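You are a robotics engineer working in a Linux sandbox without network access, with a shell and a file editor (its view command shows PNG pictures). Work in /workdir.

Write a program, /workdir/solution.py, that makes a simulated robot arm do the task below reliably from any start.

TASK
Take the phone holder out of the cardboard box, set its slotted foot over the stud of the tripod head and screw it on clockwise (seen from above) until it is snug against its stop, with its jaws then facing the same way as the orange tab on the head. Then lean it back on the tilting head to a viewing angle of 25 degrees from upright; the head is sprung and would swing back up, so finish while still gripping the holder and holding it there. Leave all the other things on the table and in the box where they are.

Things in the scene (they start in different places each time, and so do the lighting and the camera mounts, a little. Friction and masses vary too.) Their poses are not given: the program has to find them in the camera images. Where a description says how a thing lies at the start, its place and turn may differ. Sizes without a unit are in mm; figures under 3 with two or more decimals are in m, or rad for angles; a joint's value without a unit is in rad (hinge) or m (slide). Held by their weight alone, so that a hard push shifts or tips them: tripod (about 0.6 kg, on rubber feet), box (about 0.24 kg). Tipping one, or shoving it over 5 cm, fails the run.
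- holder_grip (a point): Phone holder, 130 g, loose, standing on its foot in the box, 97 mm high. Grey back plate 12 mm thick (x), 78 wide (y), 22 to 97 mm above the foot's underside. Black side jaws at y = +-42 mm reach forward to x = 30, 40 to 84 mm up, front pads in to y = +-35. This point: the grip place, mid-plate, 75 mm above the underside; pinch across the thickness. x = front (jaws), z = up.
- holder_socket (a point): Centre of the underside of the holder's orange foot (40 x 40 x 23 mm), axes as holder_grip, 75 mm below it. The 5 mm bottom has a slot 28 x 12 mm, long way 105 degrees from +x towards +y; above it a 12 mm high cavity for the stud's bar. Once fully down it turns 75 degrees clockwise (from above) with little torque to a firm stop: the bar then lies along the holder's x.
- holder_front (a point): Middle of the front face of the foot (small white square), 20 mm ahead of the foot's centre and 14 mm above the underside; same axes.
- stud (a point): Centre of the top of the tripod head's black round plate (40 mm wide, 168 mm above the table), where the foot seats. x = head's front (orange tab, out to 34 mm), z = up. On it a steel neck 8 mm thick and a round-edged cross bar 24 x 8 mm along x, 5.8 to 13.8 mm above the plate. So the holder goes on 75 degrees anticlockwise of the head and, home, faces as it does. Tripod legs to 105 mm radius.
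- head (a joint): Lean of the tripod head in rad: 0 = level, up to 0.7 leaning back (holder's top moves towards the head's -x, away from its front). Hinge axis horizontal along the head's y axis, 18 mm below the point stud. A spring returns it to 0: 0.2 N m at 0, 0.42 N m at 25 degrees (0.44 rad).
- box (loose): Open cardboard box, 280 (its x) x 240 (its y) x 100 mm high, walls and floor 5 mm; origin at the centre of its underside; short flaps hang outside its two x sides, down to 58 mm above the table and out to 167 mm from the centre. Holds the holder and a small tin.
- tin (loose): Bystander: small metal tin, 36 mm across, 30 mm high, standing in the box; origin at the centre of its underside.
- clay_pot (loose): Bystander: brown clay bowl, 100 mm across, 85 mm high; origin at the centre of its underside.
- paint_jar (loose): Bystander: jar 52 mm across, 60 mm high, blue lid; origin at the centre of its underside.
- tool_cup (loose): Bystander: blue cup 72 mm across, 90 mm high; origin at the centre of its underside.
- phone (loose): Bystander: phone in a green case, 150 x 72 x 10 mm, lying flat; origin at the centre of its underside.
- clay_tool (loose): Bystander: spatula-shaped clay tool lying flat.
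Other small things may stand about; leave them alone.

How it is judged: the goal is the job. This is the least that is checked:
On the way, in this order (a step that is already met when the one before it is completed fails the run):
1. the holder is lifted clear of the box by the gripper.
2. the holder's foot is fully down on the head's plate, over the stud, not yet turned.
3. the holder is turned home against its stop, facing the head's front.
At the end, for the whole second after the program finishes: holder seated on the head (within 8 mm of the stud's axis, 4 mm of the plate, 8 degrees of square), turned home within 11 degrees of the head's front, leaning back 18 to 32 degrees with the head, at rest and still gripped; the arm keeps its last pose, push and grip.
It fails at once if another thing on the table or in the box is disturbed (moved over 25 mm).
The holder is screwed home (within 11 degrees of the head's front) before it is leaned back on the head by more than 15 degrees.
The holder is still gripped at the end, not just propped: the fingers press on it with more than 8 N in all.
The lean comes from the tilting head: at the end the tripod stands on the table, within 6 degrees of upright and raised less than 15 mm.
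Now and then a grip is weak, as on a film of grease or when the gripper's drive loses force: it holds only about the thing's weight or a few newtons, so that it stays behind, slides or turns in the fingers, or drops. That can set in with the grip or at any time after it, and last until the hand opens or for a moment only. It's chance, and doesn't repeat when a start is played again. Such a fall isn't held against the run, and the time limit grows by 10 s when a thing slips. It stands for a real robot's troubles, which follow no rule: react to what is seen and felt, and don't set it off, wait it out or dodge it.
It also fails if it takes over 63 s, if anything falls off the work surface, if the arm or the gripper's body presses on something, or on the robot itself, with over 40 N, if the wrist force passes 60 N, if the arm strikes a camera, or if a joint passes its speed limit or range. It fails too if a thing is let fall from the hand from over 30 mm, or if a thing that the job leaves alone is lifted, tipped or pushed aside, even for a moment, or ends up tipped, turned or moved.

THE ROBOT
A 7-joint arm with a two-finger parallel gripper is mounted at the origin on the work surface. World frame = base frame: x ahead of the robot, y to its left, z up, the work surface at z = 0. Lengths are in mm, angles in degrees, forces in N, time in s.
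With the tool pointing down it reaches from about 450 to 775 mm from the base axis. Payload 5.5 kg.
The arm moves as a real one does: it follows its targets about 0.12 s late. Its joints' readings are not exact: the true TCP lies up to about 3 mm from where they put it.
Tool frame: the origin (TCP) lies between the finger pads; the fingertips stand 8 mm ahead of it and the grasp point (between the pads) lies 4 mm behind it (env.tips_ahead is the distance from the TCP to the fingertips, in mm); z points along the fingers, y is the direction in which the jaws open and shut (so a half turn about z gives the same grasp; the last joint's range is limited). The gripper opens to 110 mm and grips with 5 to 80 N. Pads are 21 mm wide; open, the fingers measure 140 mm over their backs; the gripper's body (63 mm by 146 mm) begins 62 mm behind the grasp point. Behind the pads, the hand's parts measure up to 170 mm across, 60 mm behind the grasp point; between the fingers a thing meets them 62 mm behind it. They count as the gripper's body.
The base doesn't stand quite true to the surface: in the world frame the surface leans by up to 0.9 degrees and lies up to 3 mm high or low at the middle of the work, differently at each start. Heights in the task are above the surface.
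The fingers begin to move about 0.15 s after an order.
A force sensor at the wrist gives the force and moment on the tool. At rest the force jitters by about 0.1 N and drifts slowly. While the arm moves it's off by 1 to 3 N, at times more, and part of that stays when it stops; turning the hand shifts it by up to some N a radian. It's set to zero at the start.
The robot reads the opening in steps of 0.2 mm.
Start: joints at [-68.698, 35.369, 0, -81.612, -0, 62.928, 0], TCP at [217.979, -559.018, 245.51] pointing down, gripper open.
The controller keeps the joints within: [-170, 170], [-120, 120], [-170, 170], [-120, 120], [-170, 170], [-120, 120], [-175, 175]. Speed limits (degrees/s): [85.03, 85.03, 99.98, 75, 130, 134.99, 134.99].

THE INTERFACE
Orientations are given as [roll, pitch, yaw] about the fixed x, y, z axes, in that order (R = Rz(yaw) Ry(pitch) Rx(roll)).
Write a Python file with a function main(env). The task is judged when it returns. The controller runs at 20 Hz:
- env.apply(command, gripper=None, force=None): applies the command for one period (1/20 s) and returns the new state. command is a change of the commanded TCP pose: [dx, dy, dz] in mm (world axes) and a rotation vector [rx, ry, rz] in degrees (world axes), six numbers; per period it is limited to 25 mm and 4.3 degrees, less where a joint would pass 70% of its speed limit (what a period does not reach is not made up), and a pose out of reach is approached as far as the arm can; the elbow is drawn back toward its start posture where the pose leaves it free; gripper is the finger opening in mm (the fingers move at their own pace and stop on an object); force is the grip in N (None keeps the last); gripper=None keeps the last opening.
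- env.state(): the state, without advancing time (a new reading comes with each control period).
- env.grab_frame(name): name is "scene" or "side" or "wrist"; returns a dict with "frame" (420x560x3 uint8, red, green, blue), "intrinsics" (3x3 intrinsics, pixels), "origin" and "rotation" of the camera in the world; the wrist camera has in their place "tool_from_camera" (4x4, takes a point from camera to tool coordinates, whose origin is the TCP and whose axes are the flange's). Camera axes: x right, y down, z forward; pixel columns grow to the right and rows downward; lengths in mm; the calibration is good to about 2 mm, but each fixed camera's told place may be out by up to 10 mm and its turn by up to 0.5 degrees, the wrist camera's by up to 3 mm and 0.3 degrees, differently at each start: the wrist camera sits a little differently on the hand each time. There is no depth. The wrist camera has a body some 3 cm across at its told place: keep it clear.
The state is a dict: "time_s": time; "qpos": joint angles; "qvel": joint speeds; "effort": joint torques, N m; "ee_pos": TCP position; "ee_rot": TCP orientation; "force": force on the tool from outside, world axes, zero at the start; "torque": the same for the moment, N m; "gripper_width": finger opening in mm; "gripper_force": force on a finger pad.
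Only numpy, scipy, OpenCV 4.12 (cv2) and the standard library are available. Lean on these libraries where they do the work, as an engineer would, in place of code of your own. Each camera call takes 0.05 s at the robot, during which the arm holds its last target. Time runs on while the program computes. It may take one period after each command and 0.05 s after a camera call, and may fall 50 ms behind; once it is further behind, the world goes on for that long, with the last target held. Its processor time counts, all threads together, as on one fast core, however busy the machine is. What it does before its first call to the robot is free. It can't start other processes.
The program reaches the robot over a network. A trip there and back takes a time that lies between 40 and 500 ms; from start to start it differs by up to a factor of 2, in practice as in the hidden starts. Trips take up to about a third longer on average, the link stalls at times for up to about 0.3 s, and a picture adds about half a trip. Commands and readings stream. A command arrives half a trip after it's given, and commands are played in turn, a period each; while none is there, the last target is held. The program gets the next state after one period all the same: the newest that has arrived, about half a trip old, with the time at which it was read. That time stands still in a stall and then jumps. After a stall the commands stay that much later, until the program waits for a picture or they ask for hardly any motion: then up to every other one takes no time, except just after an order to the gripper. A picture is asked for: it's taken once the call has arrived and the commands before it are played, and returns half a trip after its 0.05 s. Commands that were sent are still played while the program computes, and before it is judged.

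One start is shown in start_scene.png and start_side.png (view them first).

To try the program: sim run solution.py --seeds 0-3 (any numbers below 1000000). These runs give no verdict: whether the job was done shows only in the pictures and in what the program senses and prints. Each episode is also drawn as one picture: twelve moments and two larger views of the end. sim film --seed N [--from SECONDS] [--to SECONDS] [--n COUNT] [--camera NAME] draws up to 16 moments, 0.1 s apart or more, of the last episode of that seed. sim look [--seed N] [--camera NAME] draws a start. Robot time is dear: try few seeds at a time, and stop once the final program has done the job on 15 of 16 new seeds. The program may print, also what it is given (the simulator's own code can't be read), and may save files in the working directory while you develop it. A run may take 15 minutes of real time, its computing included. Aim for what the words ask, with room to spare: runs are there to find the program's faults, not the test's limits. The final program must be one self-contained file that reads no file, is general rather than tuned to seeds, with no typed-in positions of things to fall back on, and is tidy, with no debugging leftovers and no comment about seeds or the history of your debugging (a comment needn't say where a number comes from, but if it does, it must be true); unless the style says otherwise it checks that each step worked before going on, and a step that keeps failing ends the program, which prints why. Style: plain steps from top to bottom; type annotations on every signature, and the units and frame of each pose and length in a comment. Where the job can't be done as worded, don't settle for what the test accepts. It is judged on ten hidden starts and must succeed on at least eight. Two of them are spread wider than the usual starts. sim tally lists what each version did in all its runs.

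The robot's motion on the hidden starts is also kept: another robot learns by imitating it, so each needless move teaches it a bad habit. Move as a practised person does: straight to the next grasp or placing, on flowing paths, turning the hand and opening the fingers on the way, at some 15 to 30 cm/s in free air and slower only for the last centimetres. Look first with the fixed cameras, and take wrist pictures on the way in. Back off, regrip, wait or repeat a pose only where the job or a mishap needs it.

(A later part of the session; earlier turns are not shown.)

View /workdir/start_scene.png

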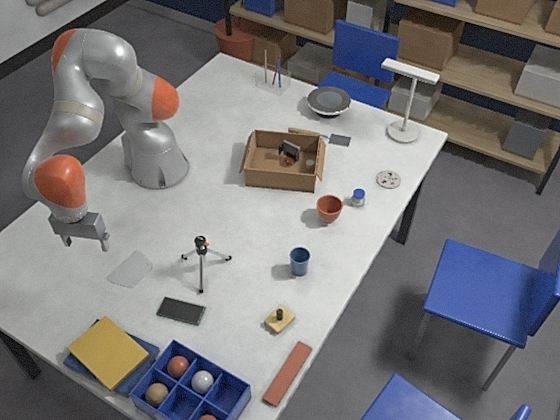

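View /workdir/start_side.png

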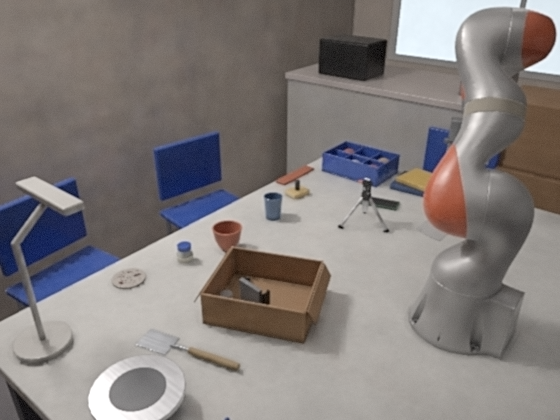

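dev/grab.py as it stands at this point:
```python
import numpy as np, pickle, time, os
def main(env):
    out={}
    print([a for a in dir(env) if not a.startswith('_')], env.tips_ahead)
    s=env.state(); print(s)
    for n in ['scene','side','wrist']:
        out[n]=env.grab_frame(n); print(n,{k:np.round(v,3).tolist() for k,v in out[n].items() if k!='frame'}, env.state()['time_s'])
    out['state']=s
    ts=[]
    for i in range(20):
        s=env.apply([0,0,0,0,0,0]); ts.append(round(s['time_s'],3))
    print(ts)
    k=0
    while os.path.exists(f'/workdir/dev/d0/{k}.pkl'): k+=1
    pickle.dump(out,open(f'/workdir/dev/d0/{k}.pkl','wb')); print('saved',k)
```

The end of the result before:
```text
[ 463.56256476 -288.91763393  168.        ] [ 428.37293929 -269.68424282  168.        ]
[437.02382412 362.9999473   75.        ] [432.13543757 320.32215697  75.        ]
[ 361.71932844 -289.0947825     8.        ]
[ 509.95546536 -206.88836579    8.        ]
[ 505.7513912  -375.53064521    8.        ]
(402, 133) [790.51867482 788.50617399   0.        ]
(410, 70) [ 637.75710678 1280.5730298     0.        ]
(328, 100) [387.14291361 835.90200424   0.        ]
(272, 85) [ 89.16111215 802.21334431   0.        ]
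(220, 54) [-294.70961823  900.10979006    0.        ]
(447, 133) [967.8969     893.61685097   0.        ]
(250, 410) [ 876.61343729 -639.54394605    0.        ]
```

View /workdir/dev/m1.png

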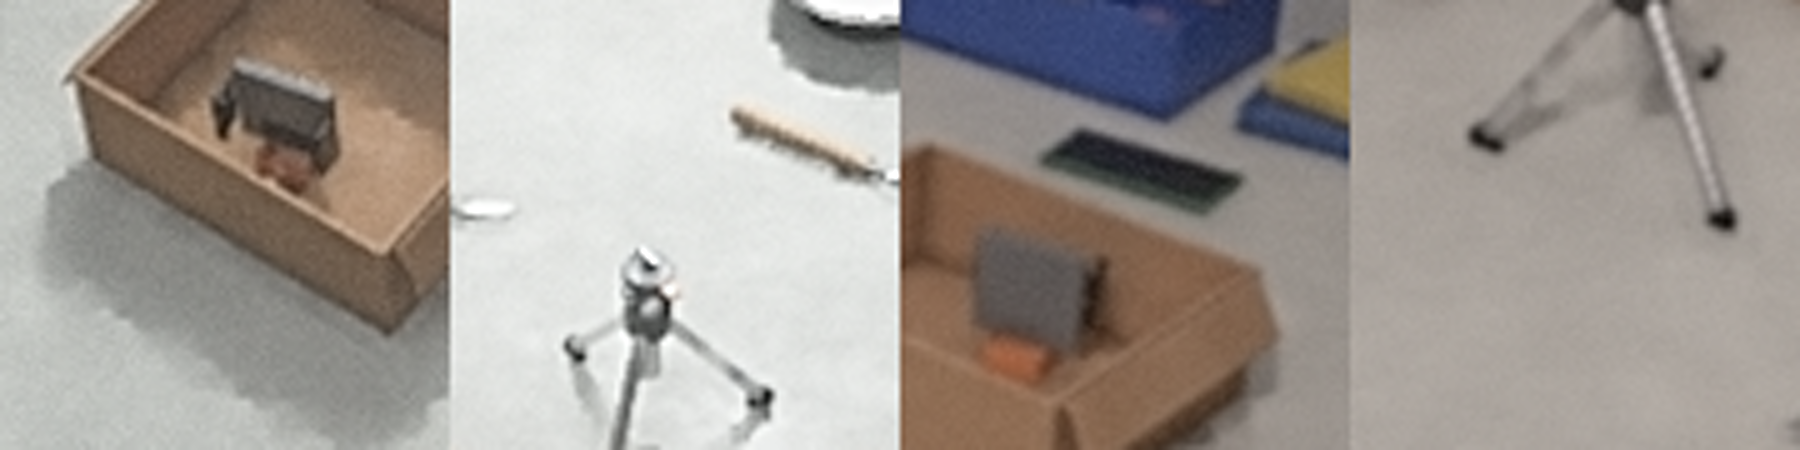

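```bash
cd /workdir; cat > dev/survey.py <<'E'
import numpy as np, pickle
from scipy.spatial.transform import Rotation as Ro
def bp(c,uv,z):
    R=Ro.from_euler('xyz',c['rotation'],degrees=True).as_matrix(); r=R@np.linalg.inv(c['intrinsics'])@[*uv,1]; o=np.array(c['origin']); return o+r*(z-o[2])/r[2]
def main(env):
    s=env.state(); P=np.array(s['ee_pos']); R=Ro.from_euler('xyz',s['ee_rot'],degrees=True)
    c=env.grab_frame('scene'); H=bp(c,(215.4,236),75); T=bp(c,(279.6,164),168); print(H,T)
    out=[]
    def go(p,yaw,tilt=0):
        nonlocal P,R
        R1=Ro.from_euler('xyz',[180,tilt,yaw],degrees=True); rv=(R1*R.inv()).as_rotvec(degrees=True); d=np.array(p)-P
        n=int(max(np.linalg.norm(d)/9,np.linalg.norm(rv)/2.5,6)); u=(1-np.cos(np.linspace(0,np.pi,n+1)))/2
        for k in np.diff(u): env.apply([*(d*k),*(rv*k)])
        P=np.array(p,float);R=R1
        t=[]
        f=env.grab_frame('wrist'); s0=env.state()
        for i in range(6): s=env.apply([0]*6)
        f=env.grab_frame('wrist'); s=env.state(); out.append((f,s)); print(np.round(s0['ee_pos']-P,2),np.round(s['ee_pos']-P,2),np.round(s['ee_rot'],2),np.round(s['qpos'],1),np.round(s['force'],1),np.round(s['torque'],3),s['time_s'])
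    for yaw,z,tl in [(150,240,0),(150,150,0),(90,150,0),(30,150,0),(30,150,-25),(120,150,-25),(210,150,-25),(210,260,0)]:
        go([H[0],H[1],z],yaw,tl)
    for yaw,z,tl in [(180,330,0),(180,280,0),(180,215,0),(120,215,0),(120,215,-35),(200,215,-35),(260,230,0)]:
        go([T[0],T[1],z],yaw,tl)
    pickle.dump(out,open('/workdir/dev/survey0.pkl','wb'))
E
sim run dev/survey.py --seeds 0; python3 - <<'E'
import pickle,cv2,numpy as np
o=pickle.load(open('/workdir/dev/survey0.pkl','rb'))
ims=[f['frame'][...,::-1] for f,s in o]; ims.append(ims[0]*0)
cv2.imwrite('/workdir/dev/m1.png',np.vstack([np.hstack(ims[i*4:i*4+4]) for i in range(4)]))
E
```

View /workdir/dev/m1.png

```text
seed 0: ran (32.32 s)
  peaks (forces smoothed over 0.04 s; joint_speed as a share of its limit): {'wrist_N': 3.62, 'joint_speed': 0.69}
  printed:
    [ 443.2983506  -188.53030978   75.        ] [501.6973511  173.48898557 168.        ]
    [-0.2  -0.31  0.  ] [ 0.    0.01 -0.  ] [-180.   -0.  150.] [ -31.4   22.3   10.3 -103.8   -4.8   54.3   11. ] [-2.7 -0.4 -0. ] [-0.011  0.093 -0.009] 3.4
    [-0.19  0.09  1.98] [-0.    0.01  0.  ] [-180.   -0.  150.] [ -28.8   30.7    7.3 -107.3   -5.5   42.3   11.6] [-2.8 -0.1 -0.1] [-0.01   0.086 -0.02 ] 4.7
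    [ 0.    0.03 -0.  ] [-0. -0. -0.] [-180.   -0.   90.] [ -17.6   30.7   -6.8 -107.3    5.2   42.3   62.7] [ 1.4 -0.3 -0. ] [-0.013 -0.053  0.001] 6.7417
    [ 0.    0.01 -0.01] [-0.01  0.01 -0.01] [-180.   -0.   30.] [  -9.9   31.5  -16.6 -107.3   12.7   43.   116.4] [ 3.2 -4.3  0.2] [-0.14  -0.116 -0.021] 8.7417
    [-0.39  0.9  -1.13] [-0.07  0.95 -0.89] [-179.71  -18.92   30.06] [ -32.    27.9   -0.6 -115.6   33.5   32.3   89.5] [ 3.1 -4.4  1.3] [-0.367  0.288 -0.068] 10.0167
    [-0.04  1.   -0.9 ] [-0.07  0.96 -0.89] [-179.71  -18.92  120.06] [-36.4  39.8  11.2 -94.2   3.2  62.7  31.3] [-0.5  0.1  1.2] [-0.391 -0.216  0.001] 12.6167
    [-0.07  1.   -0.87] [-0.08  0.96 -0.89] [-179.71  -18.92 -149.94] [-23.3  38.1  11.  -97.5 -23.   61.  -29.8] [-4.7 -4.2  1. ] [ 0.116 -0.261 -0.051] 15.2333
    [-0.12  0.63 -2.57] [-0.08  0.95 -0.89] [-179.69    6.08 -149.94] [ -38.4   19.    15.4 -105.9   -0.3   51.9  -53.9] [-4.9 -3.9 -0.4] [-0.194  0.307 -0.058] 16.7
    [-0.19  0.39 -1.03] [-0.08  0.95 -0.89] [-179.69    6.08 -179.94] [ 11.5  19.1  11.3 -94.   -7.1  62.   25. ] [-4.3 -1.7 -0.4] [-0.032  0.296 -0.041] 19.6833
    [-0.21  0.9   1.31] [-0.08  0.95 -0.89] [-179.69    6.08 -179.94] [ 13.6  22.    8.7 -97.7  -7.   55.2  25.2] [-4.3 -1.9 -0.5] [-0.039  0.295 -0.029] 20.8083
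    [-0.25  0.89  0.92] [-0.07  0.96 -0.89] [-179.69    6.09 -179.94] [  15.7   26.9    6.1 -101.3   -7.2   46.6   25.7] [-4.1 -1.7 -0.4] [-0.037  0.299 -0.037] 21.9667
    [-0.07  0.98 -0.9 ] [-0.08  0.95 -0.89] [-179.69    6.08  120.06] [ 28.7  29.6  -8.5 -97.1  -2.3  53.   82.7] [-0.7 -0.3 -0.4] [ 0.15   0.087 -0.005] 24.3417
    [-0.08  0.45 -1.38] [-0.15  0.92 -1.  ] [-179.69  -28.28  120.05] [  2.1  36.9   6.  -90.1  24.2  67.1  54.8] [-0.4 -0.1  2.1] [-0.582 -0.33  -0.008] 26.0333
    [-0.2   1.03 -1.01] [-0.15  0.94 -1.  ] [-179.69  -28.28 -159.94] [ 13.4  47.7  10.6 -70.8  -6.9  90.5   4.2] [-4.6 -2.9  1.6] [ 0.152 -0.495 -0.038] 28.7333
    [-0.16  0.84 -1.02] [-0.15  0.92 -1.  ] [-179.66    6.72  -99.95] [  1.5  27.9  19.2 -98.8  -4.   51.2 -59.3] [-3.5 -7.  -0.3] [-0.412  0.155 -0.061] 30.95
seed 0 drawn, picture: /workdir/pics/film_5_0.png
1 run
```

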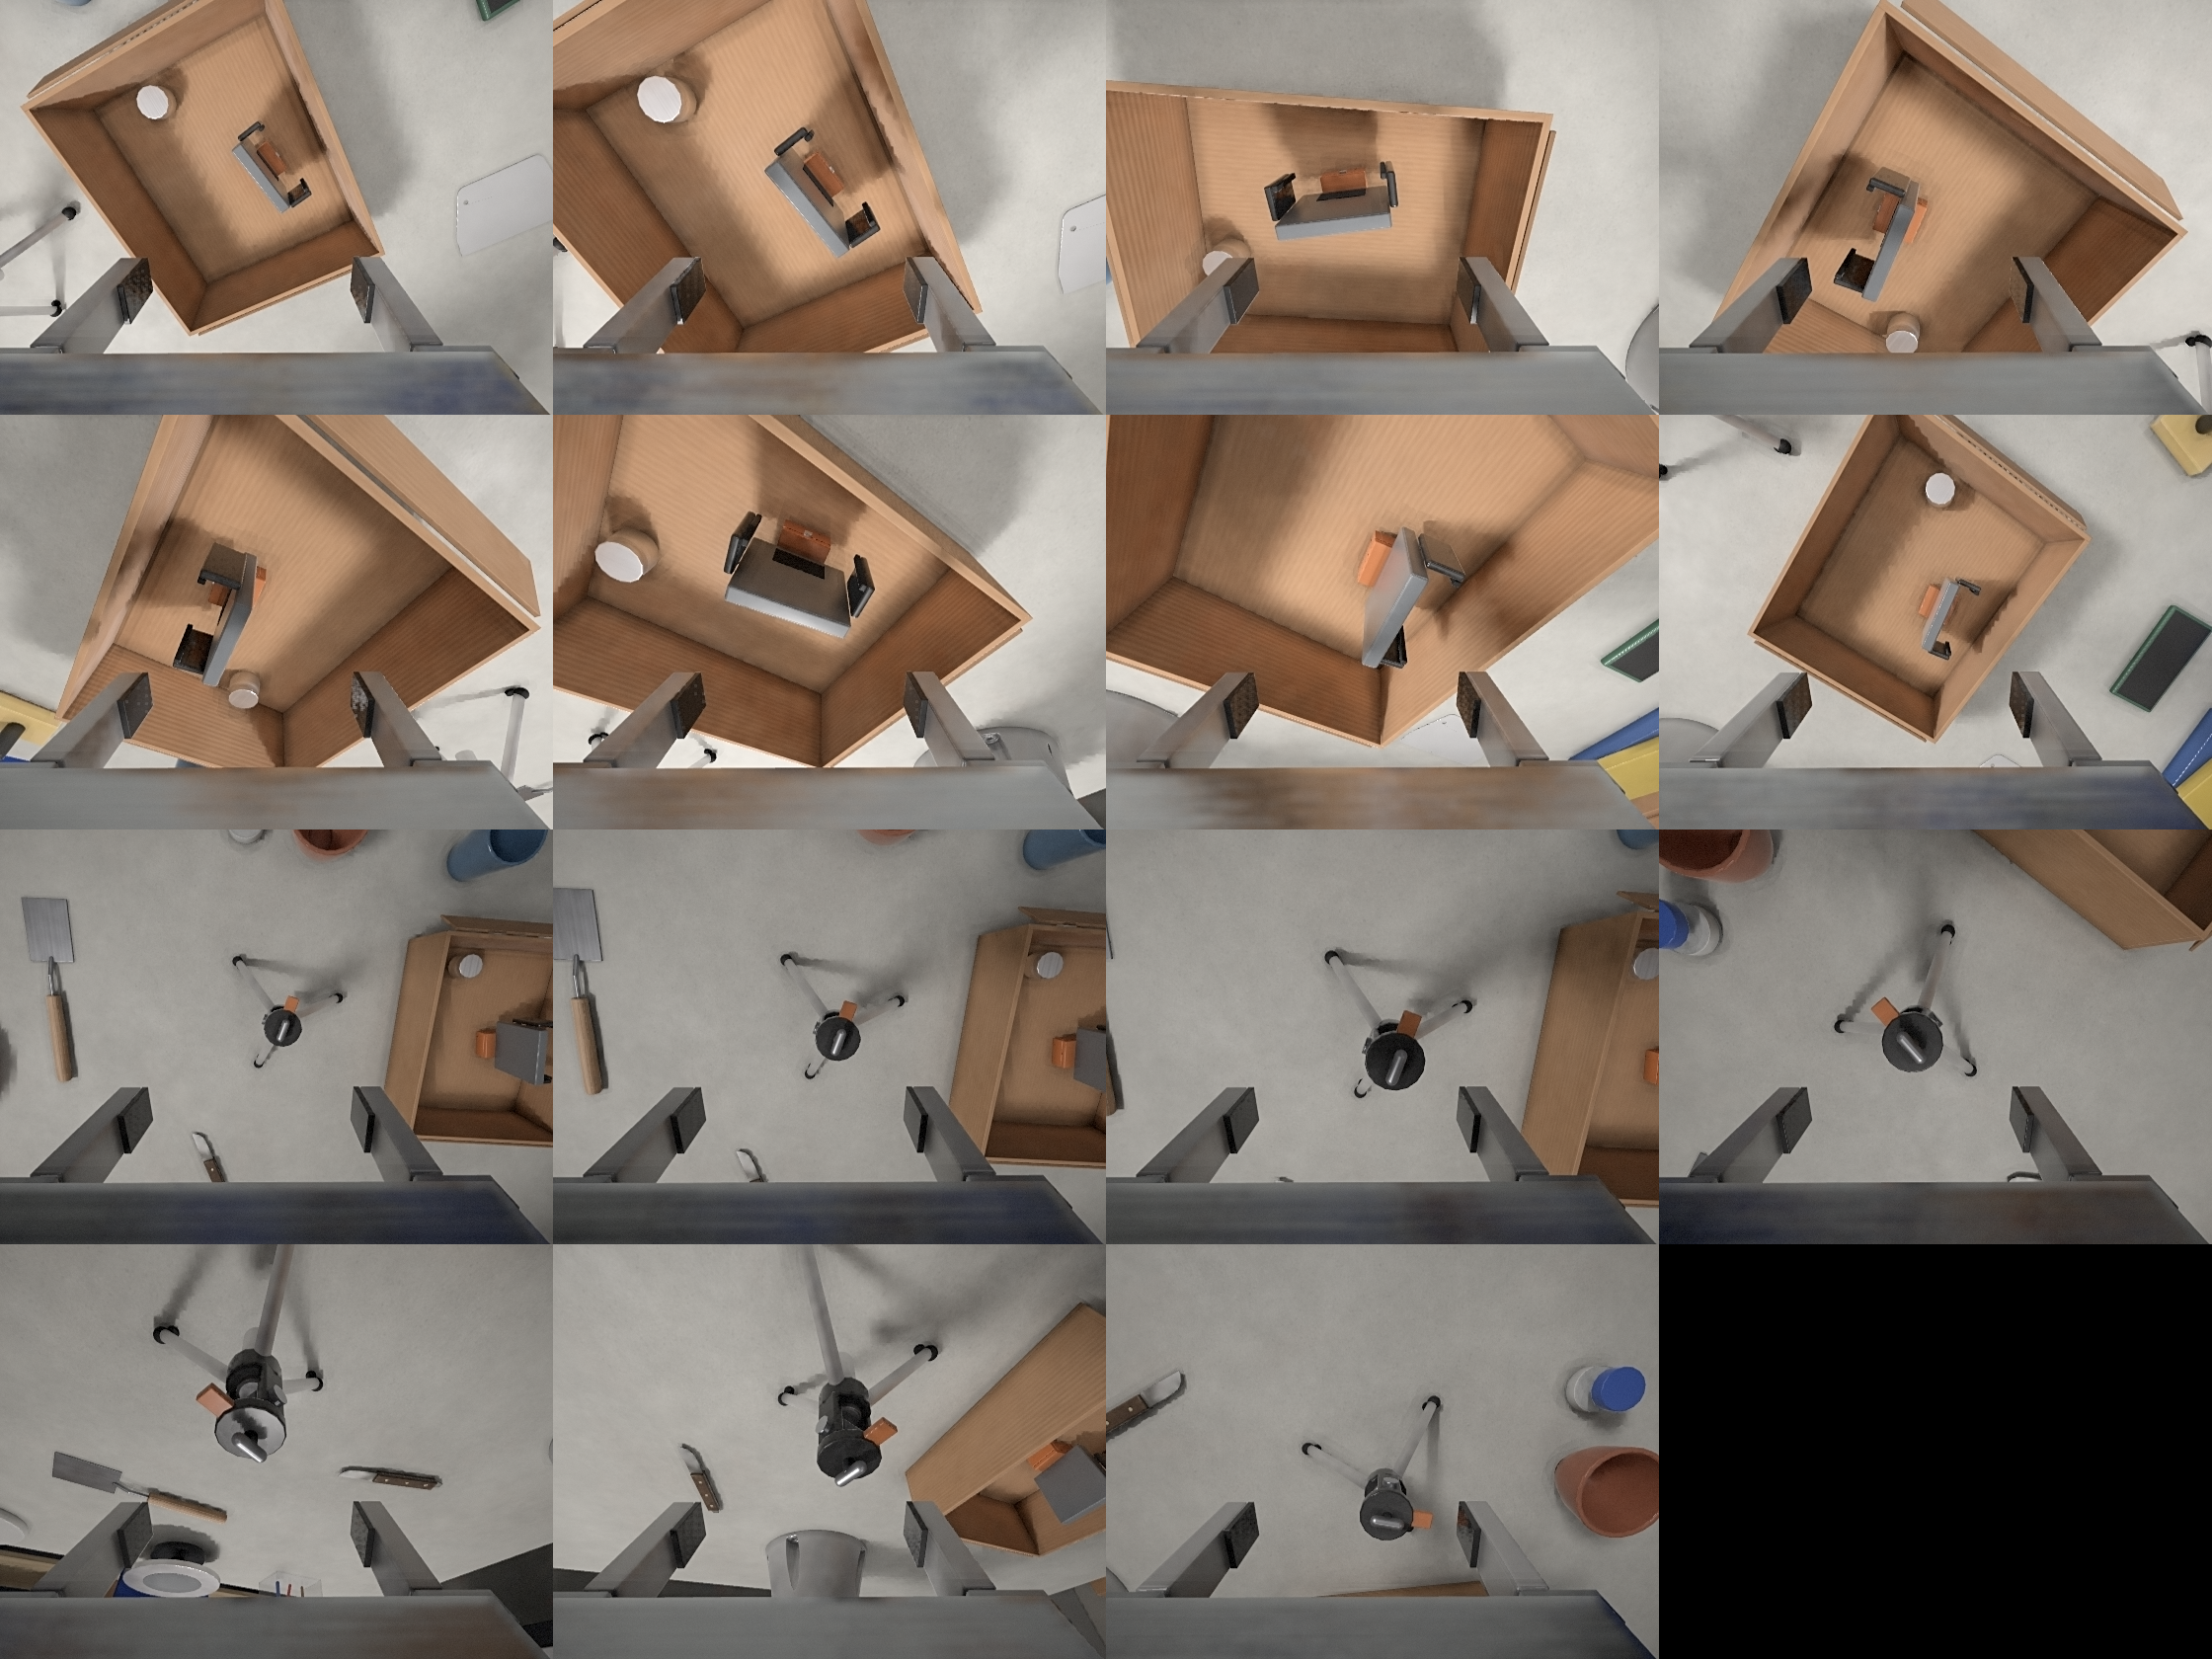

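```bash
cd /workdir; python3 - <<'E'
import pickle,cv2,numpy as np
o=pickle.load(open('/workdir/dev/survey0.pkl','rb'))
def crop(i,u,v,h=75): return cv2.resize(o[i][0]['frame'][v-h:v+h,u-h:u+h,::-1],(600,600),interpolation=cv2.INTER_CUBIC)
a=[crop(1,272,195),crop(2,235,200),crop(3,235,240),crop(4,215,205),crop(5,250,160,85),crop(6,310,185,80)]
cv2.imwrite('dev/m1.png',np.vstack([np.hstack(a[:3]),np.hstack(a[3:])]))
a=[crop(8,285,190,70),crop(10,290,225,50),crop(11,255,210,50),crop(12,250,160,70),crop(13,305,190,70),crop(14,290,260,50)]
cv2.imwrite('dev/m2.png',np.vstack([np.hstack(a[:3]),np.hstack(a[3:])]))
E
```

View /workdir/dev/m1.png

View /workdir/dev/m2.png

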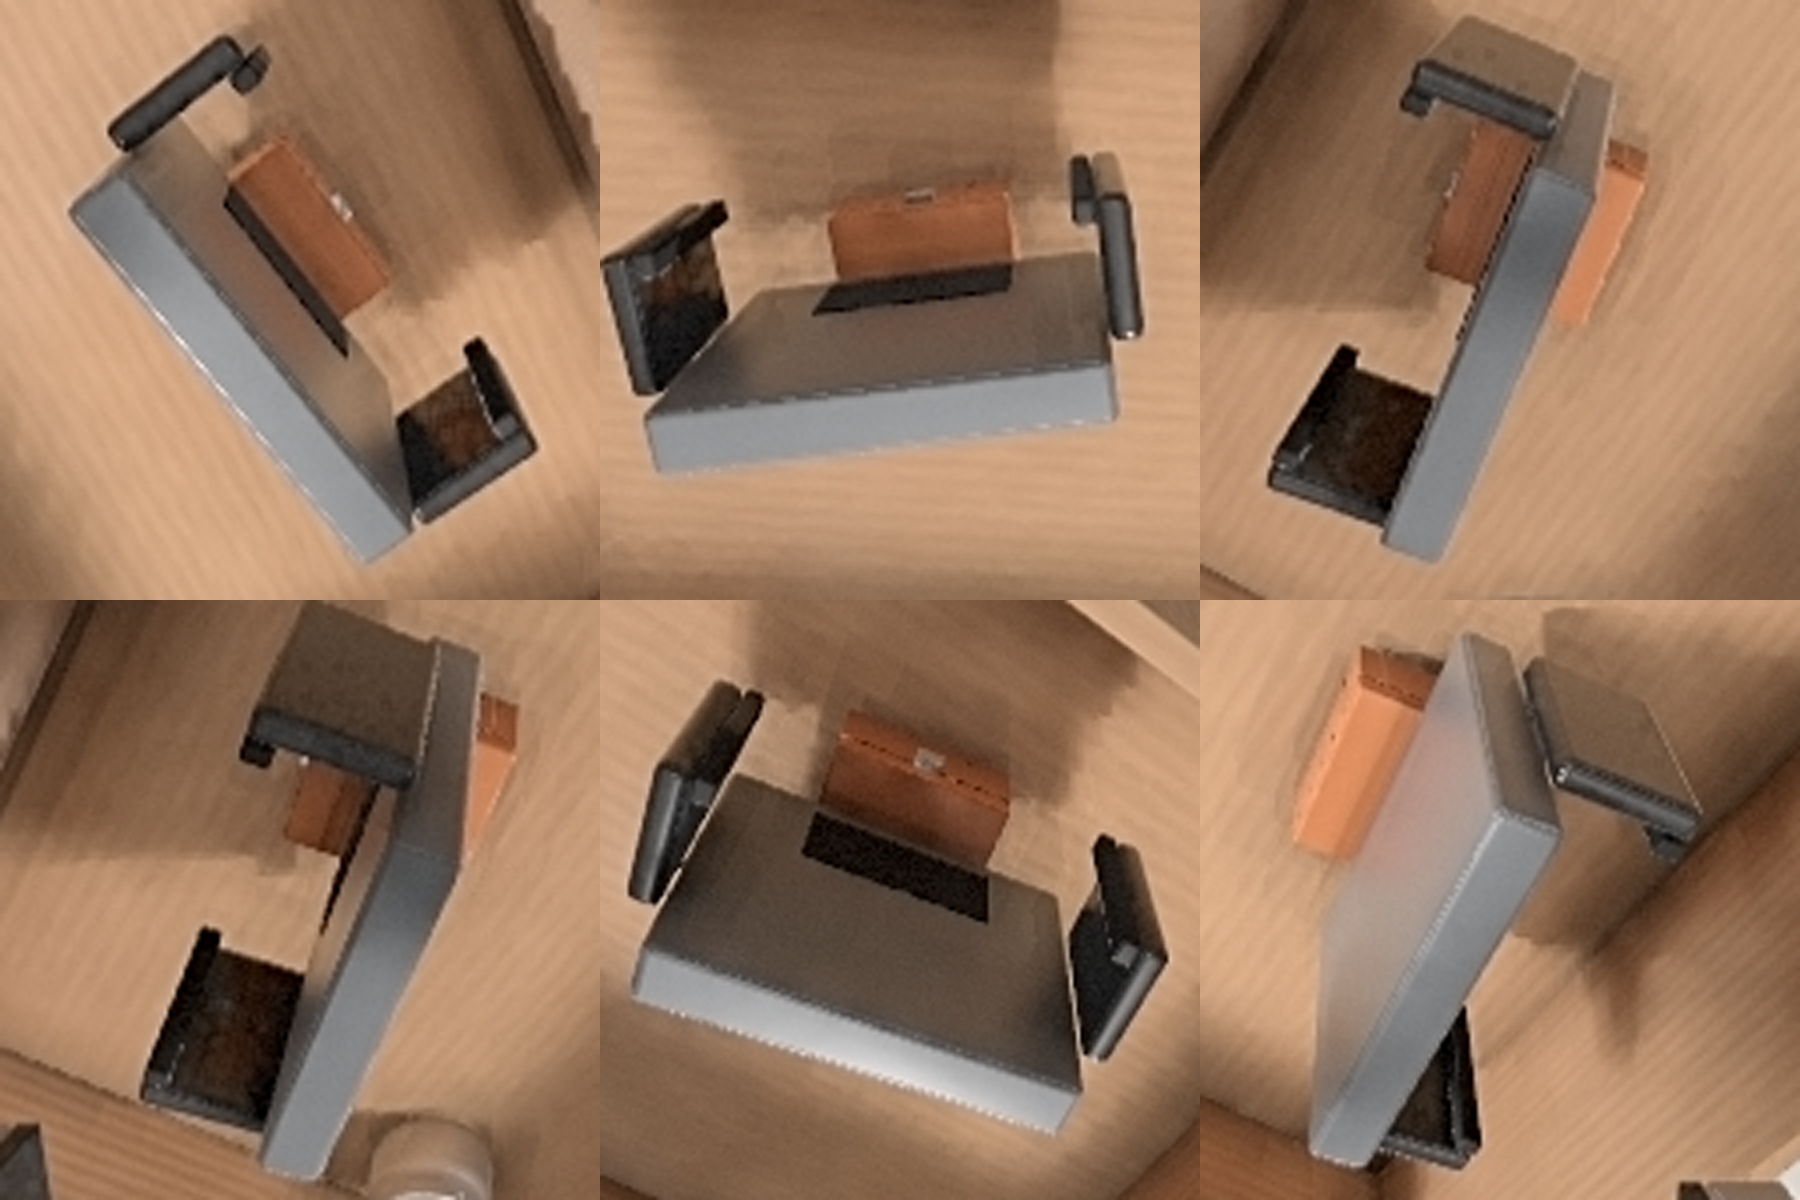

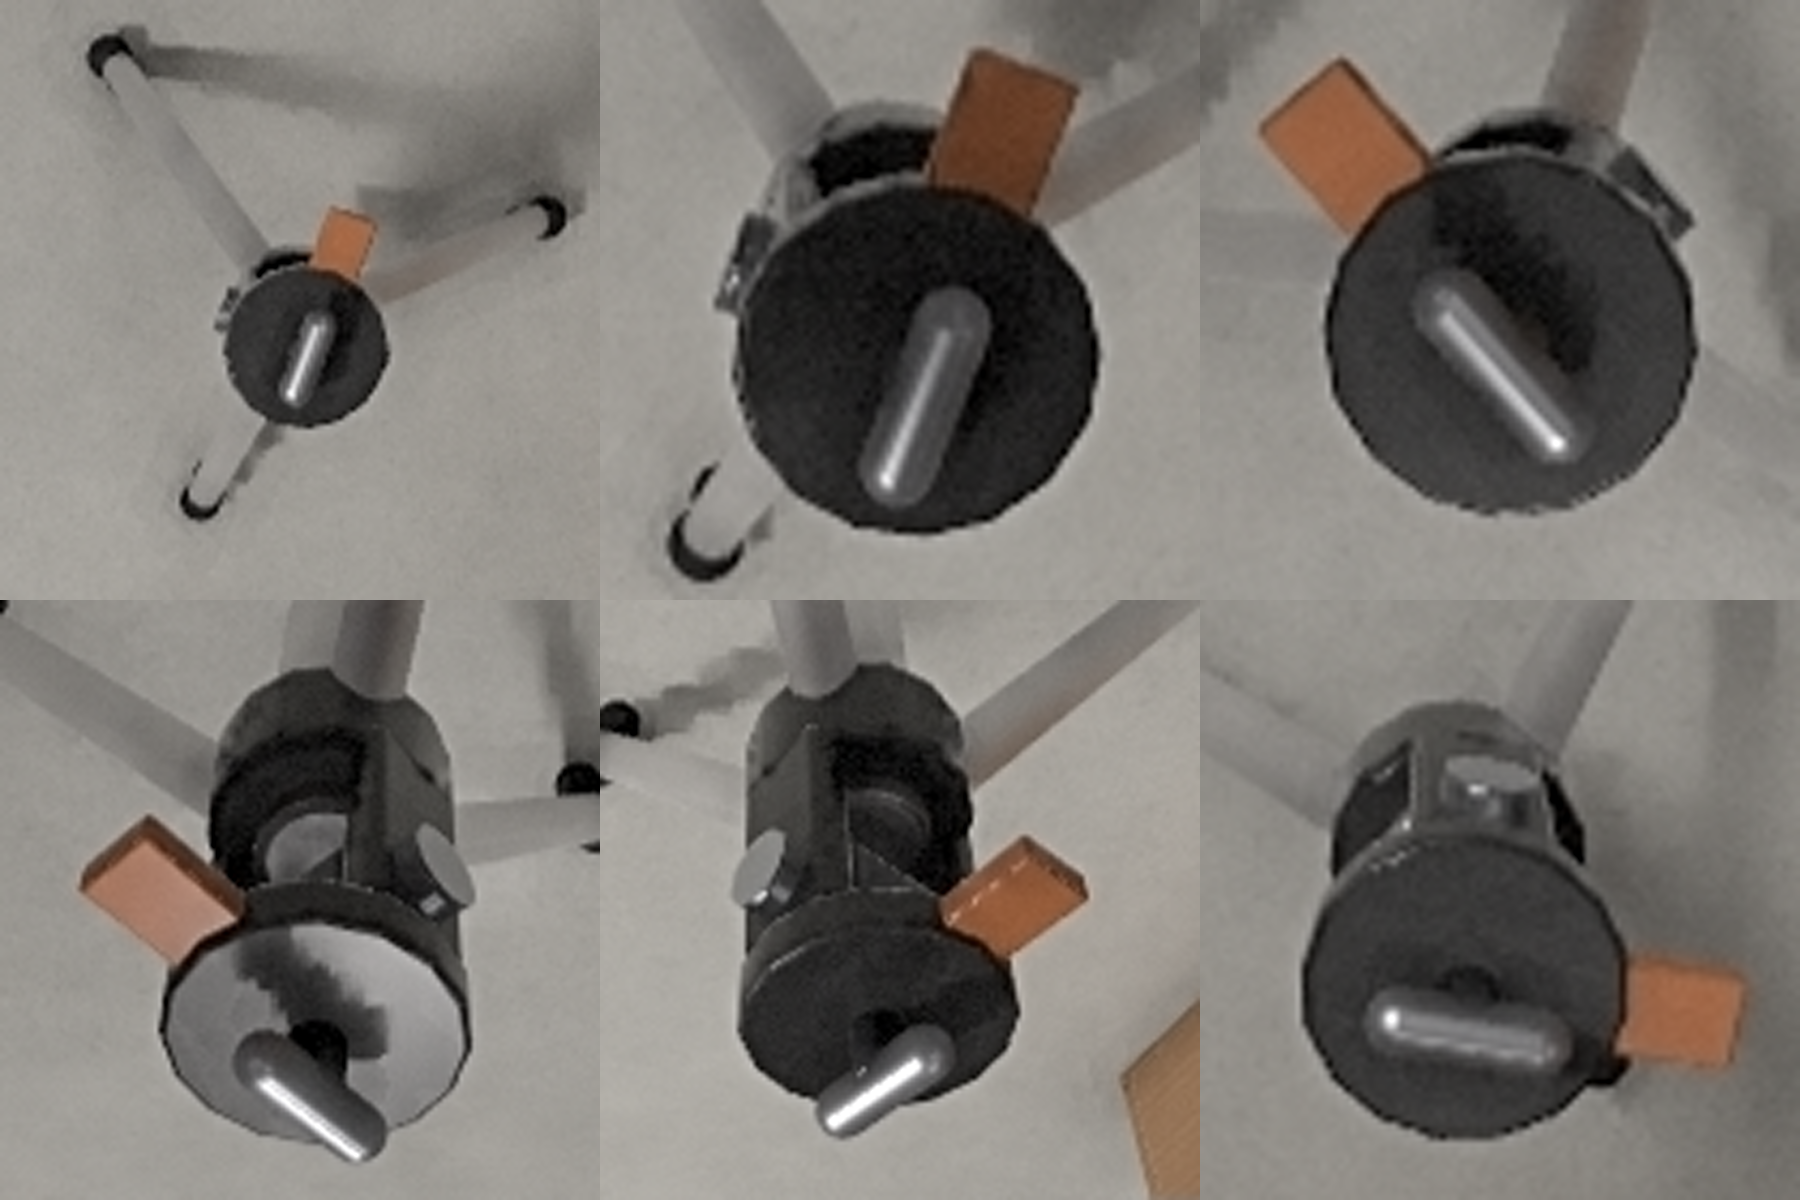

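```bash
cd /workdir; mkdir -p dev/fix; cat > dev/grab.py <<'E'
import pickle
def main(env):
    out={n:env.grab_frame(n) for n in ['scene','side']}
    k='%.0f'%abs(out['scene']['origin'][0]*1000+out['side']['origin'][1]*77777)
    pickle.dump(out,open(f'/workdir/dev/fix/k{k}.pkl','wb')); print('KEY',k)
E
sim run dev/grab.py --seeds 0-23 > dev/o.txt; python3 - <<'E'
import re,os
t=open('/workdir/dev/o.txt').read()
for s,k in re.findall(r'seed (\d+): ran.*?KEY (\d+)',t,re.S): os.rename(f'/workdir/dev/fix/k{k}.pkl',f'/workdir/dev/fix/{s}.pkl')
print(re.findall(r'ran \((.*?) s',t))
E
ls dev/fix; rm pics/*
```

```text
['1.8', '1.72', '1.85', '1.77', '1.62', '1.82', '1.61', '1.71', '1.65', '1.72', '1.8', '1.71', '1.67', '1.75', '1.71', '1.65', '1.75', '1.61', '1.81', '1.77', '1.7', '1.65', '1.61', '1.7']
0.pkl
1.pkl
10.pkl
11.pkl
12.pkl
13.pkl
14.pkl
15.pkl
16.pkl
17.pkl
18.pkl
19.pkl
2.pkl
20.pkl
21.pkl
22.pkl
23.pkl
3.pkl
4.pkl
5.pkl
6.pkl
7.pkl
8.pkl
9.pkl
```

```bash
cd /workdir; cat > dev/vis.py <<'E'
import numpy as np, cv2, itertools
from scipy.spatial.transform import Rotation
from scipy.optimize import least_squares
def pose(xyz=(0,0,0),rpy=(0,0,0)):
    T=np.eye(4);T[:3,:3]=Rotation.from_euler('xyz',rpy,degrees=True).as_matrix();T[:3,3]=xyz;return T
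def tf(T,p): return np.asarray(p)@T[:3,:3].T+T[:3,3]
def proj(K,T,p,k1=0):
    c=tf(T,p); n=c[...,:2]/c[...,2:]; n=n*(1+k1*(n**2).sum(-1,keepdims=True)); return n*K[0,0]+K[:2,2]
def box_edges(boxes,n=None,step=3):
    P=[];D=[]
    for bi,b in enumerate(boxes):
        b=np.array(b,float)
        for ax in range(3):
            o=[a for a in range(3) if a!=ax]
            m=n[bi][ax] if n is not None else max(int((b[ax,1]-b[ax,0])/step),1)
            t=b[ax,0]+(np.arange(m)+.5)/m*(b[ax,1]-b[ax,0])
            for u,v in itertools.product(b[o[0]],b[o[1]]):
                p=np.zeros((m,3));p[:,ax]=t;p[:,o[0]]=u;p[:,o[1]]=v;P.append(p);D.append(np.tile(np.eye(3)[ax],(m,1)))
    return np.vstack(P),np.vstack(D)
def hidden(P,eye,boxes,shrink=.15):
    b=np.array(boxes,float); d=eye-P; d[np.abs(d)<1e-9]=1e-9
    t0=(b[None,:,:,0]+shrink-P[:,None])/d[:,None]; t1=(b[None,:,:,1]-shrink-P[:,None])/d[:,None]
    near=np.minimum(t0,t1).max(2); far=np.maximum(t0,t1).min(2)
    return ((near<far)&(far>0)).any(1)
def search(img,uv,nrm,L):
    s=np.arange(-L-1,L+1.01,.5); tan=nrm[:,::-1]*[1,-1]; prof=0
    for a in (-.7,0,.7):
        q=(uv[:,None]+s[None,:,None]*nrm[:,None]+a*tan[:,None]).astype(np.float32)
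        prof=prof+cv2.remap(img,q[...,0],q[...,1],cv2.INTER_CUBIC)/3
    g=np.linalg.norm(prof[:,2:]-prof[:,:-2],axis=2); s=s[1:-1]
    c=g[:,1:-1]; pk=(c>=g[:,:-2])&(c>=g[:,2:]); w=c*pk*np.exp(-.5*(s[1:-1]/L*1.3)**2); i=w.argmax(1)+1; r=np.arange(len(uv))
    a,b,c=g[r,i-1],g[r,i],g[r,i+1]
    return s[i]+.25*(a-c)/np.minimum(a-2*b+c,-1e-6), b*(w.max(1)>0)
def draw(im,uv,col,c,h,sc):
    for u in uv: cv2.circle(im,tuple(np.round(((u-c+h)+.5)*sc-.5).astype(int).tolist()),1,col,-1)
E
cat > dev/fit1.py <<'E'
import sys;sys.path.insert(0,'dev')
from vis import *
import pickle
o=pickle.load(open('dev/survey0.pkl','rb'))
K=np.array(o[0][0]['intrinsics']);TC=np.array(o[0][0]['tool_from_camera'])
W=[pose(s['ee_pos'],s['ee_rot']) for f,s in o]
I=[cv2.GaussianBlur(f['frame'].astype(np.float32),(0,0),.6) for f,s in o]
def bp(i,uv,z):
    T=W[i]@TC; r=T[:3,:3]@np.linalg.inv(K)@[*uv,1]; return T[:3,3]+r*(z-T[2,3])/r[2]
a=bp(2,(160+52/4,125+445/4),102);b=bp(2,(160+515/4,125+392/4),102);print(a,b,np.linalg.norm(a-b))
H0=[*((a+b)/2)[:2],5,0,0,np.degrees(np.arctan2(*(a-b)[[1,0]]))-90]
c=bp(10,(240+318/6,175+360/6),168);t=bp(10,(240+425/6,175+65/6),166);T0=[*c,0,0,np.degrees(np.arctan2(*(t-c)[[1,0]]))];print(H0,T0)
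names='px py pz0 pz1 jx0 jx1 jy0 jy1 jz0 jz1 ax0 ax1 ay0 az0 az1 f fz R tx ty tz'.split()
D0=np.array([6,39,22,97,5,30,39.5,44.5,40,84,26,30,35,44,80,20,23,20,34,6,-2.])
def hb(d):
    px,py,pz0,pz1,jx0,jx1,jy0,jy1,jz0,jz1,ax0,ax1,ay0,az0,az1,f,fz=d[:17]
    return [[(-px,px),(-py,py),(pz0,pz1)],[(jx0,jx1),(jy0,jy1),(jz0,jz1)],[(jx0,jx1),(-jy1,-jy0),(jz0,jz1)],[(ax0,ax1),(ay0,jy0),(az0,az1)],[(ax0,ax1),(-jy0,-ay0),(az0,az1)],[(-f,f),(-f,f),(0,fz)]]
N=[[max(int((e[1]-e[0])/3),1) for e in b] for b in hb(D0)]
def head(d):
    R,tx,ty,tz=d[17:]; a=np.radians(np.arange(0,360,5.)); P=[np.c_[R*np.cos(a),R*np.sin(a),0*a]];D=[np.c_[-np.sin(a),np.cos(a),0*a]]
    t=np.linspace(22,32.5,8)
    for s in(-1,1): P.append(np.c_[t,0*t+s*ty,0*t+tz]);D.append(np.tile([1,0,0],(8,1)))
    t=np.linspace(-4.5,4.5,7);P.append(np.c_[0*t+tx,t,0*t+tz]);D.append(np.tile([0,1,0],(7,1)))
    return np.vstack(P),np.vstack(D)
x=np.r_[H0,T0,np.zeros(7),D0];x0=x.copy()
def geo(x,i):
    C=W[i]@TC@pose(x[12:15],x[15:18])
    if i<8: return np.linalg.inv(C)@pose(x[:3],x[3:6])
    return np.linalg.inv(C)@pose(x[6:9],x[9:12])
views=list(range(15))
for it,L in enumerate([6,5,4,3,3,2,2,1.5,1.5]):
    obs=[];M=[box_edges(hb(x[19:]),N),head(x[19:])]
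    for i in views:
        T=geo(x,i);P,D=M[i>=8]
        v=~hidden(P,np.linalg.inv(T)[:3,3],hb(x[19:])) if i<8 else np.ones(len(P),bool)
        uv=proj(K,T,P[v],x[18]);t=proj(K,T,P[v]+D[v],x[18])-uv;t/=np.linalg.norm(t,axis=1)[:,None];n=t[:,::-1]*[1,-1]
        s,g=search(I[i],uv,n,L);obs.append((v,uv+n*s[:,None],n,np.clip(g/25,0,1)))
    def res(x):
        M=[box_edges(hb(x[19:]),N)[0],head(x[19:])[0]]
        r=[(((proj(K,geo(x,i),M[i>=8][v],x[18])-q)*n).sum(1))*w for i,(v,q,n,w) in zip(views,obs)]
        wd=np.ones(len(D0))*(.3 if it>3 else 30)
        return np.concatenate(r+[(x[19:]-D0)*wd,x[[3,4,9,10]]*.5,x[12:15]*.1,x[15:18],[x[18]*(1 if it>3 else 1000)]])
    r=least_squares(res,x,loss='cauchy',f_scale=L/4,max_nfev=12);x=r.x
    print(L,np.median(np.abs(r.fun)),np.round(x[:19],3))
print(dict(zip(names,np.round(x[19:],2).tolist())))
ims=[]
for i in [1,2,3,4,5,6,8,10,11,12,13,14]:
    v,q,n,w=obs[i];uv=proj(K,geo(x,i),M[i>=8][0][v],x[18]);c=((uv.min(0)+uv.max(0))/2).astype(int);h=75 if i<8 else 45
    im=cv2.resize(o[i][0]['frame'][c[1]-h:c[1]+h,c[0]-h:c[0]+h,::-1],(450,450),interpolation=cv2.INTER_CUBIC);draw(im,uv,(0,255,0),c,h,225/h);ims.append(im)
cv2.imwrite('dev/m1.png',np.vstack([np.hstack(ims[i:i+4]) for i in (0,4,8)]))
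np.save('dev/x.npy',x)
E
python3 dev/fit1.py
```

View /workdir/dev/m1.png

```text
[ 500.75704104 -192.91201879  102.        ] [ 423.00233139 -202.56278088  102.        ] 78.35133745842947
[np.float64(461.87968621699946), np.float64(-197.7373998344294), 5, 0, 0, np.float64(-82.92474425507163)] [np.float64(512.3695662626736), np.float64(150.99712785618513), np.float64(168.0), 0, 0, np.float64(-19.020872250617572)]
6 0.5456684380097998 [ 4.61837e+02 -1.99767e+02  5.57400e+00  9.00000e-03  2.05000e-01
 -8.28950e+01  5.15325e+02  1.51723e+02  1.69549e+02 -4.50900e+00
  1.04300e+00 -1.99770e+01 -8.51000e-01 -2.17900e+00  1.61200e+00
 -8.80000e-02  2.95000e-01  1.60000e-01 -0.00000e+00]
5 0.45579572322022305 [ 4.61977e+02 -2.00059e+02  6.16800e+00  1.07000e-01  1.49000e-01
 -8.31430e+01  5.15469e+02  1.51923e+02  1.71356e+02 -4.03900e+00
  1.20100e+00 -2.01500e+01 -8.95000e-01 -2.08400e+00  1.59500e+00
 -1.13000e-01  2.97000e-01  2.95000e-01 -0.00000e+00]
4 0.41215852805963005 [ 4.62084e+02 -2.00061e+02  6.37900e+00  1.88000e-01  1.79000e-01
 -8.31440e+01  5.15524e+02  1.51763e+02  1.71912e+02 -2.16700e+00
  1.75500e+00 -1.99580e+01 -9.72000e-01 -2.21200e+00  1.50100e+00
 -1.50000e-01  3.23000e-01  2.15000e-01 -0.00000e+00]
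3 0.38256946630605276 [ 4.62139e+02 -2.00036e+02  6.38400e+00  2.11000e-01  1.80000e-01
 -8.31470e+01  5.15529e+02  1.51705e+02  1.72024e+02 -1.63400e+00
  1.70600e+00 -1.98380e+01 -9.77000e-01 -2.25500e+00  1.43000e+00
 -1.54000e-01  3.24000e-01  1.75000e-01 -0.00000e+00]
3 0.3685294189093638 [ 4.62183e+02 -2.00066e+02  6.09900e+00  2.02000e-01  1.41000e-01
 -8.32830e+01  5.15468e+02  1.51729e+02  1.71939e+02 -1.73700e+00
  1.44300e+00 -1.98020e+01 -9.26000e-01 -2.26600e+00  2.44000e+00
 -1.47000e-01  3.13000e-01  2.57000e-01 -5.20000e-02]
2 0.3167230876879781 [ 4.62148e+02 -2.00155e+02  5.99800e+00  1.22000e-01  5.60000e-02
 -8.33700e+01  5.15438e+02  1.51747e+02  1.71904e+02 -1.63300e+00
  1.36100e+00 -1.98250e+01 -9.06000e-01 -2.26300e+00  2.52200e+00
 -1.42000e-01  3.02000e-01  3.45000e-01 -5.90000e-02]
2 0.3086616748524722 [ 4.62122e+02 -2.00173e+02  5.94000e+00  1.03000e-01  2.20000e-02
 -8.33910e+01  5.15427e+02  1.51769e+02  1.71883e+02 -1.61000e+00
  1.30400e+00 -1.98760e+01 -9.22000e-01 -2.22100e+00  2.83900e+00
 -1.29000e-01  3.02000e-01  3.76000e-01 -6.60000e-02]
1.5 0.2728717530561807 [ 4.62125e+02 -2.00196e+02  5.73200e+00  8.50000e-02 -9.00000e-03
 -8.34130e+01  5.15413e+02  1.51756e+02  1.71801e+02 -1.44400e+00
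  1.32800e+00 -1.98930e+01 -9.11000e-01 -2.22600e+00  2.86500e+00
 -1.22000e-01  2.97000e-01  4.11000e-01 -7.10000e-02]
1.5 0.2694315032894036 [ 4.62114e+02 -2.00086e+02  5.66000e+00  7.90000e-02  5.40000e-02
 -8.34000e+01  5.15420e+02  1.51758e+02  1.71781e+02 -1.45200e+00
  1.28700e+00 -1.98880e+01 -9.39000e-01 -2.22800e+00  2.84800e+00
 -1.19000e-01  3.03000e-01  4.10000e-01 -7.30000e-02]
{'px': 5.09, 'py': 38.89, 'pz0': 22.64, 'pz1': 97.2, 'jx0': 5.5, 'jx1': 29.12, 'jy0': 39.4, 'jy1': 44.87, 'jz0': 41.26, 'jz1': 83.69, 'ax0': 25.48, 'ax1': 30.1, 'ay0': 35.64, 'az0': 40.92, 'az1': 83.88, 'f': 19.84, 'fz': 23.22, 'R': 19.54, 'tx': 34.14, 'ty': 6.33, 'tz': -3.47}
```

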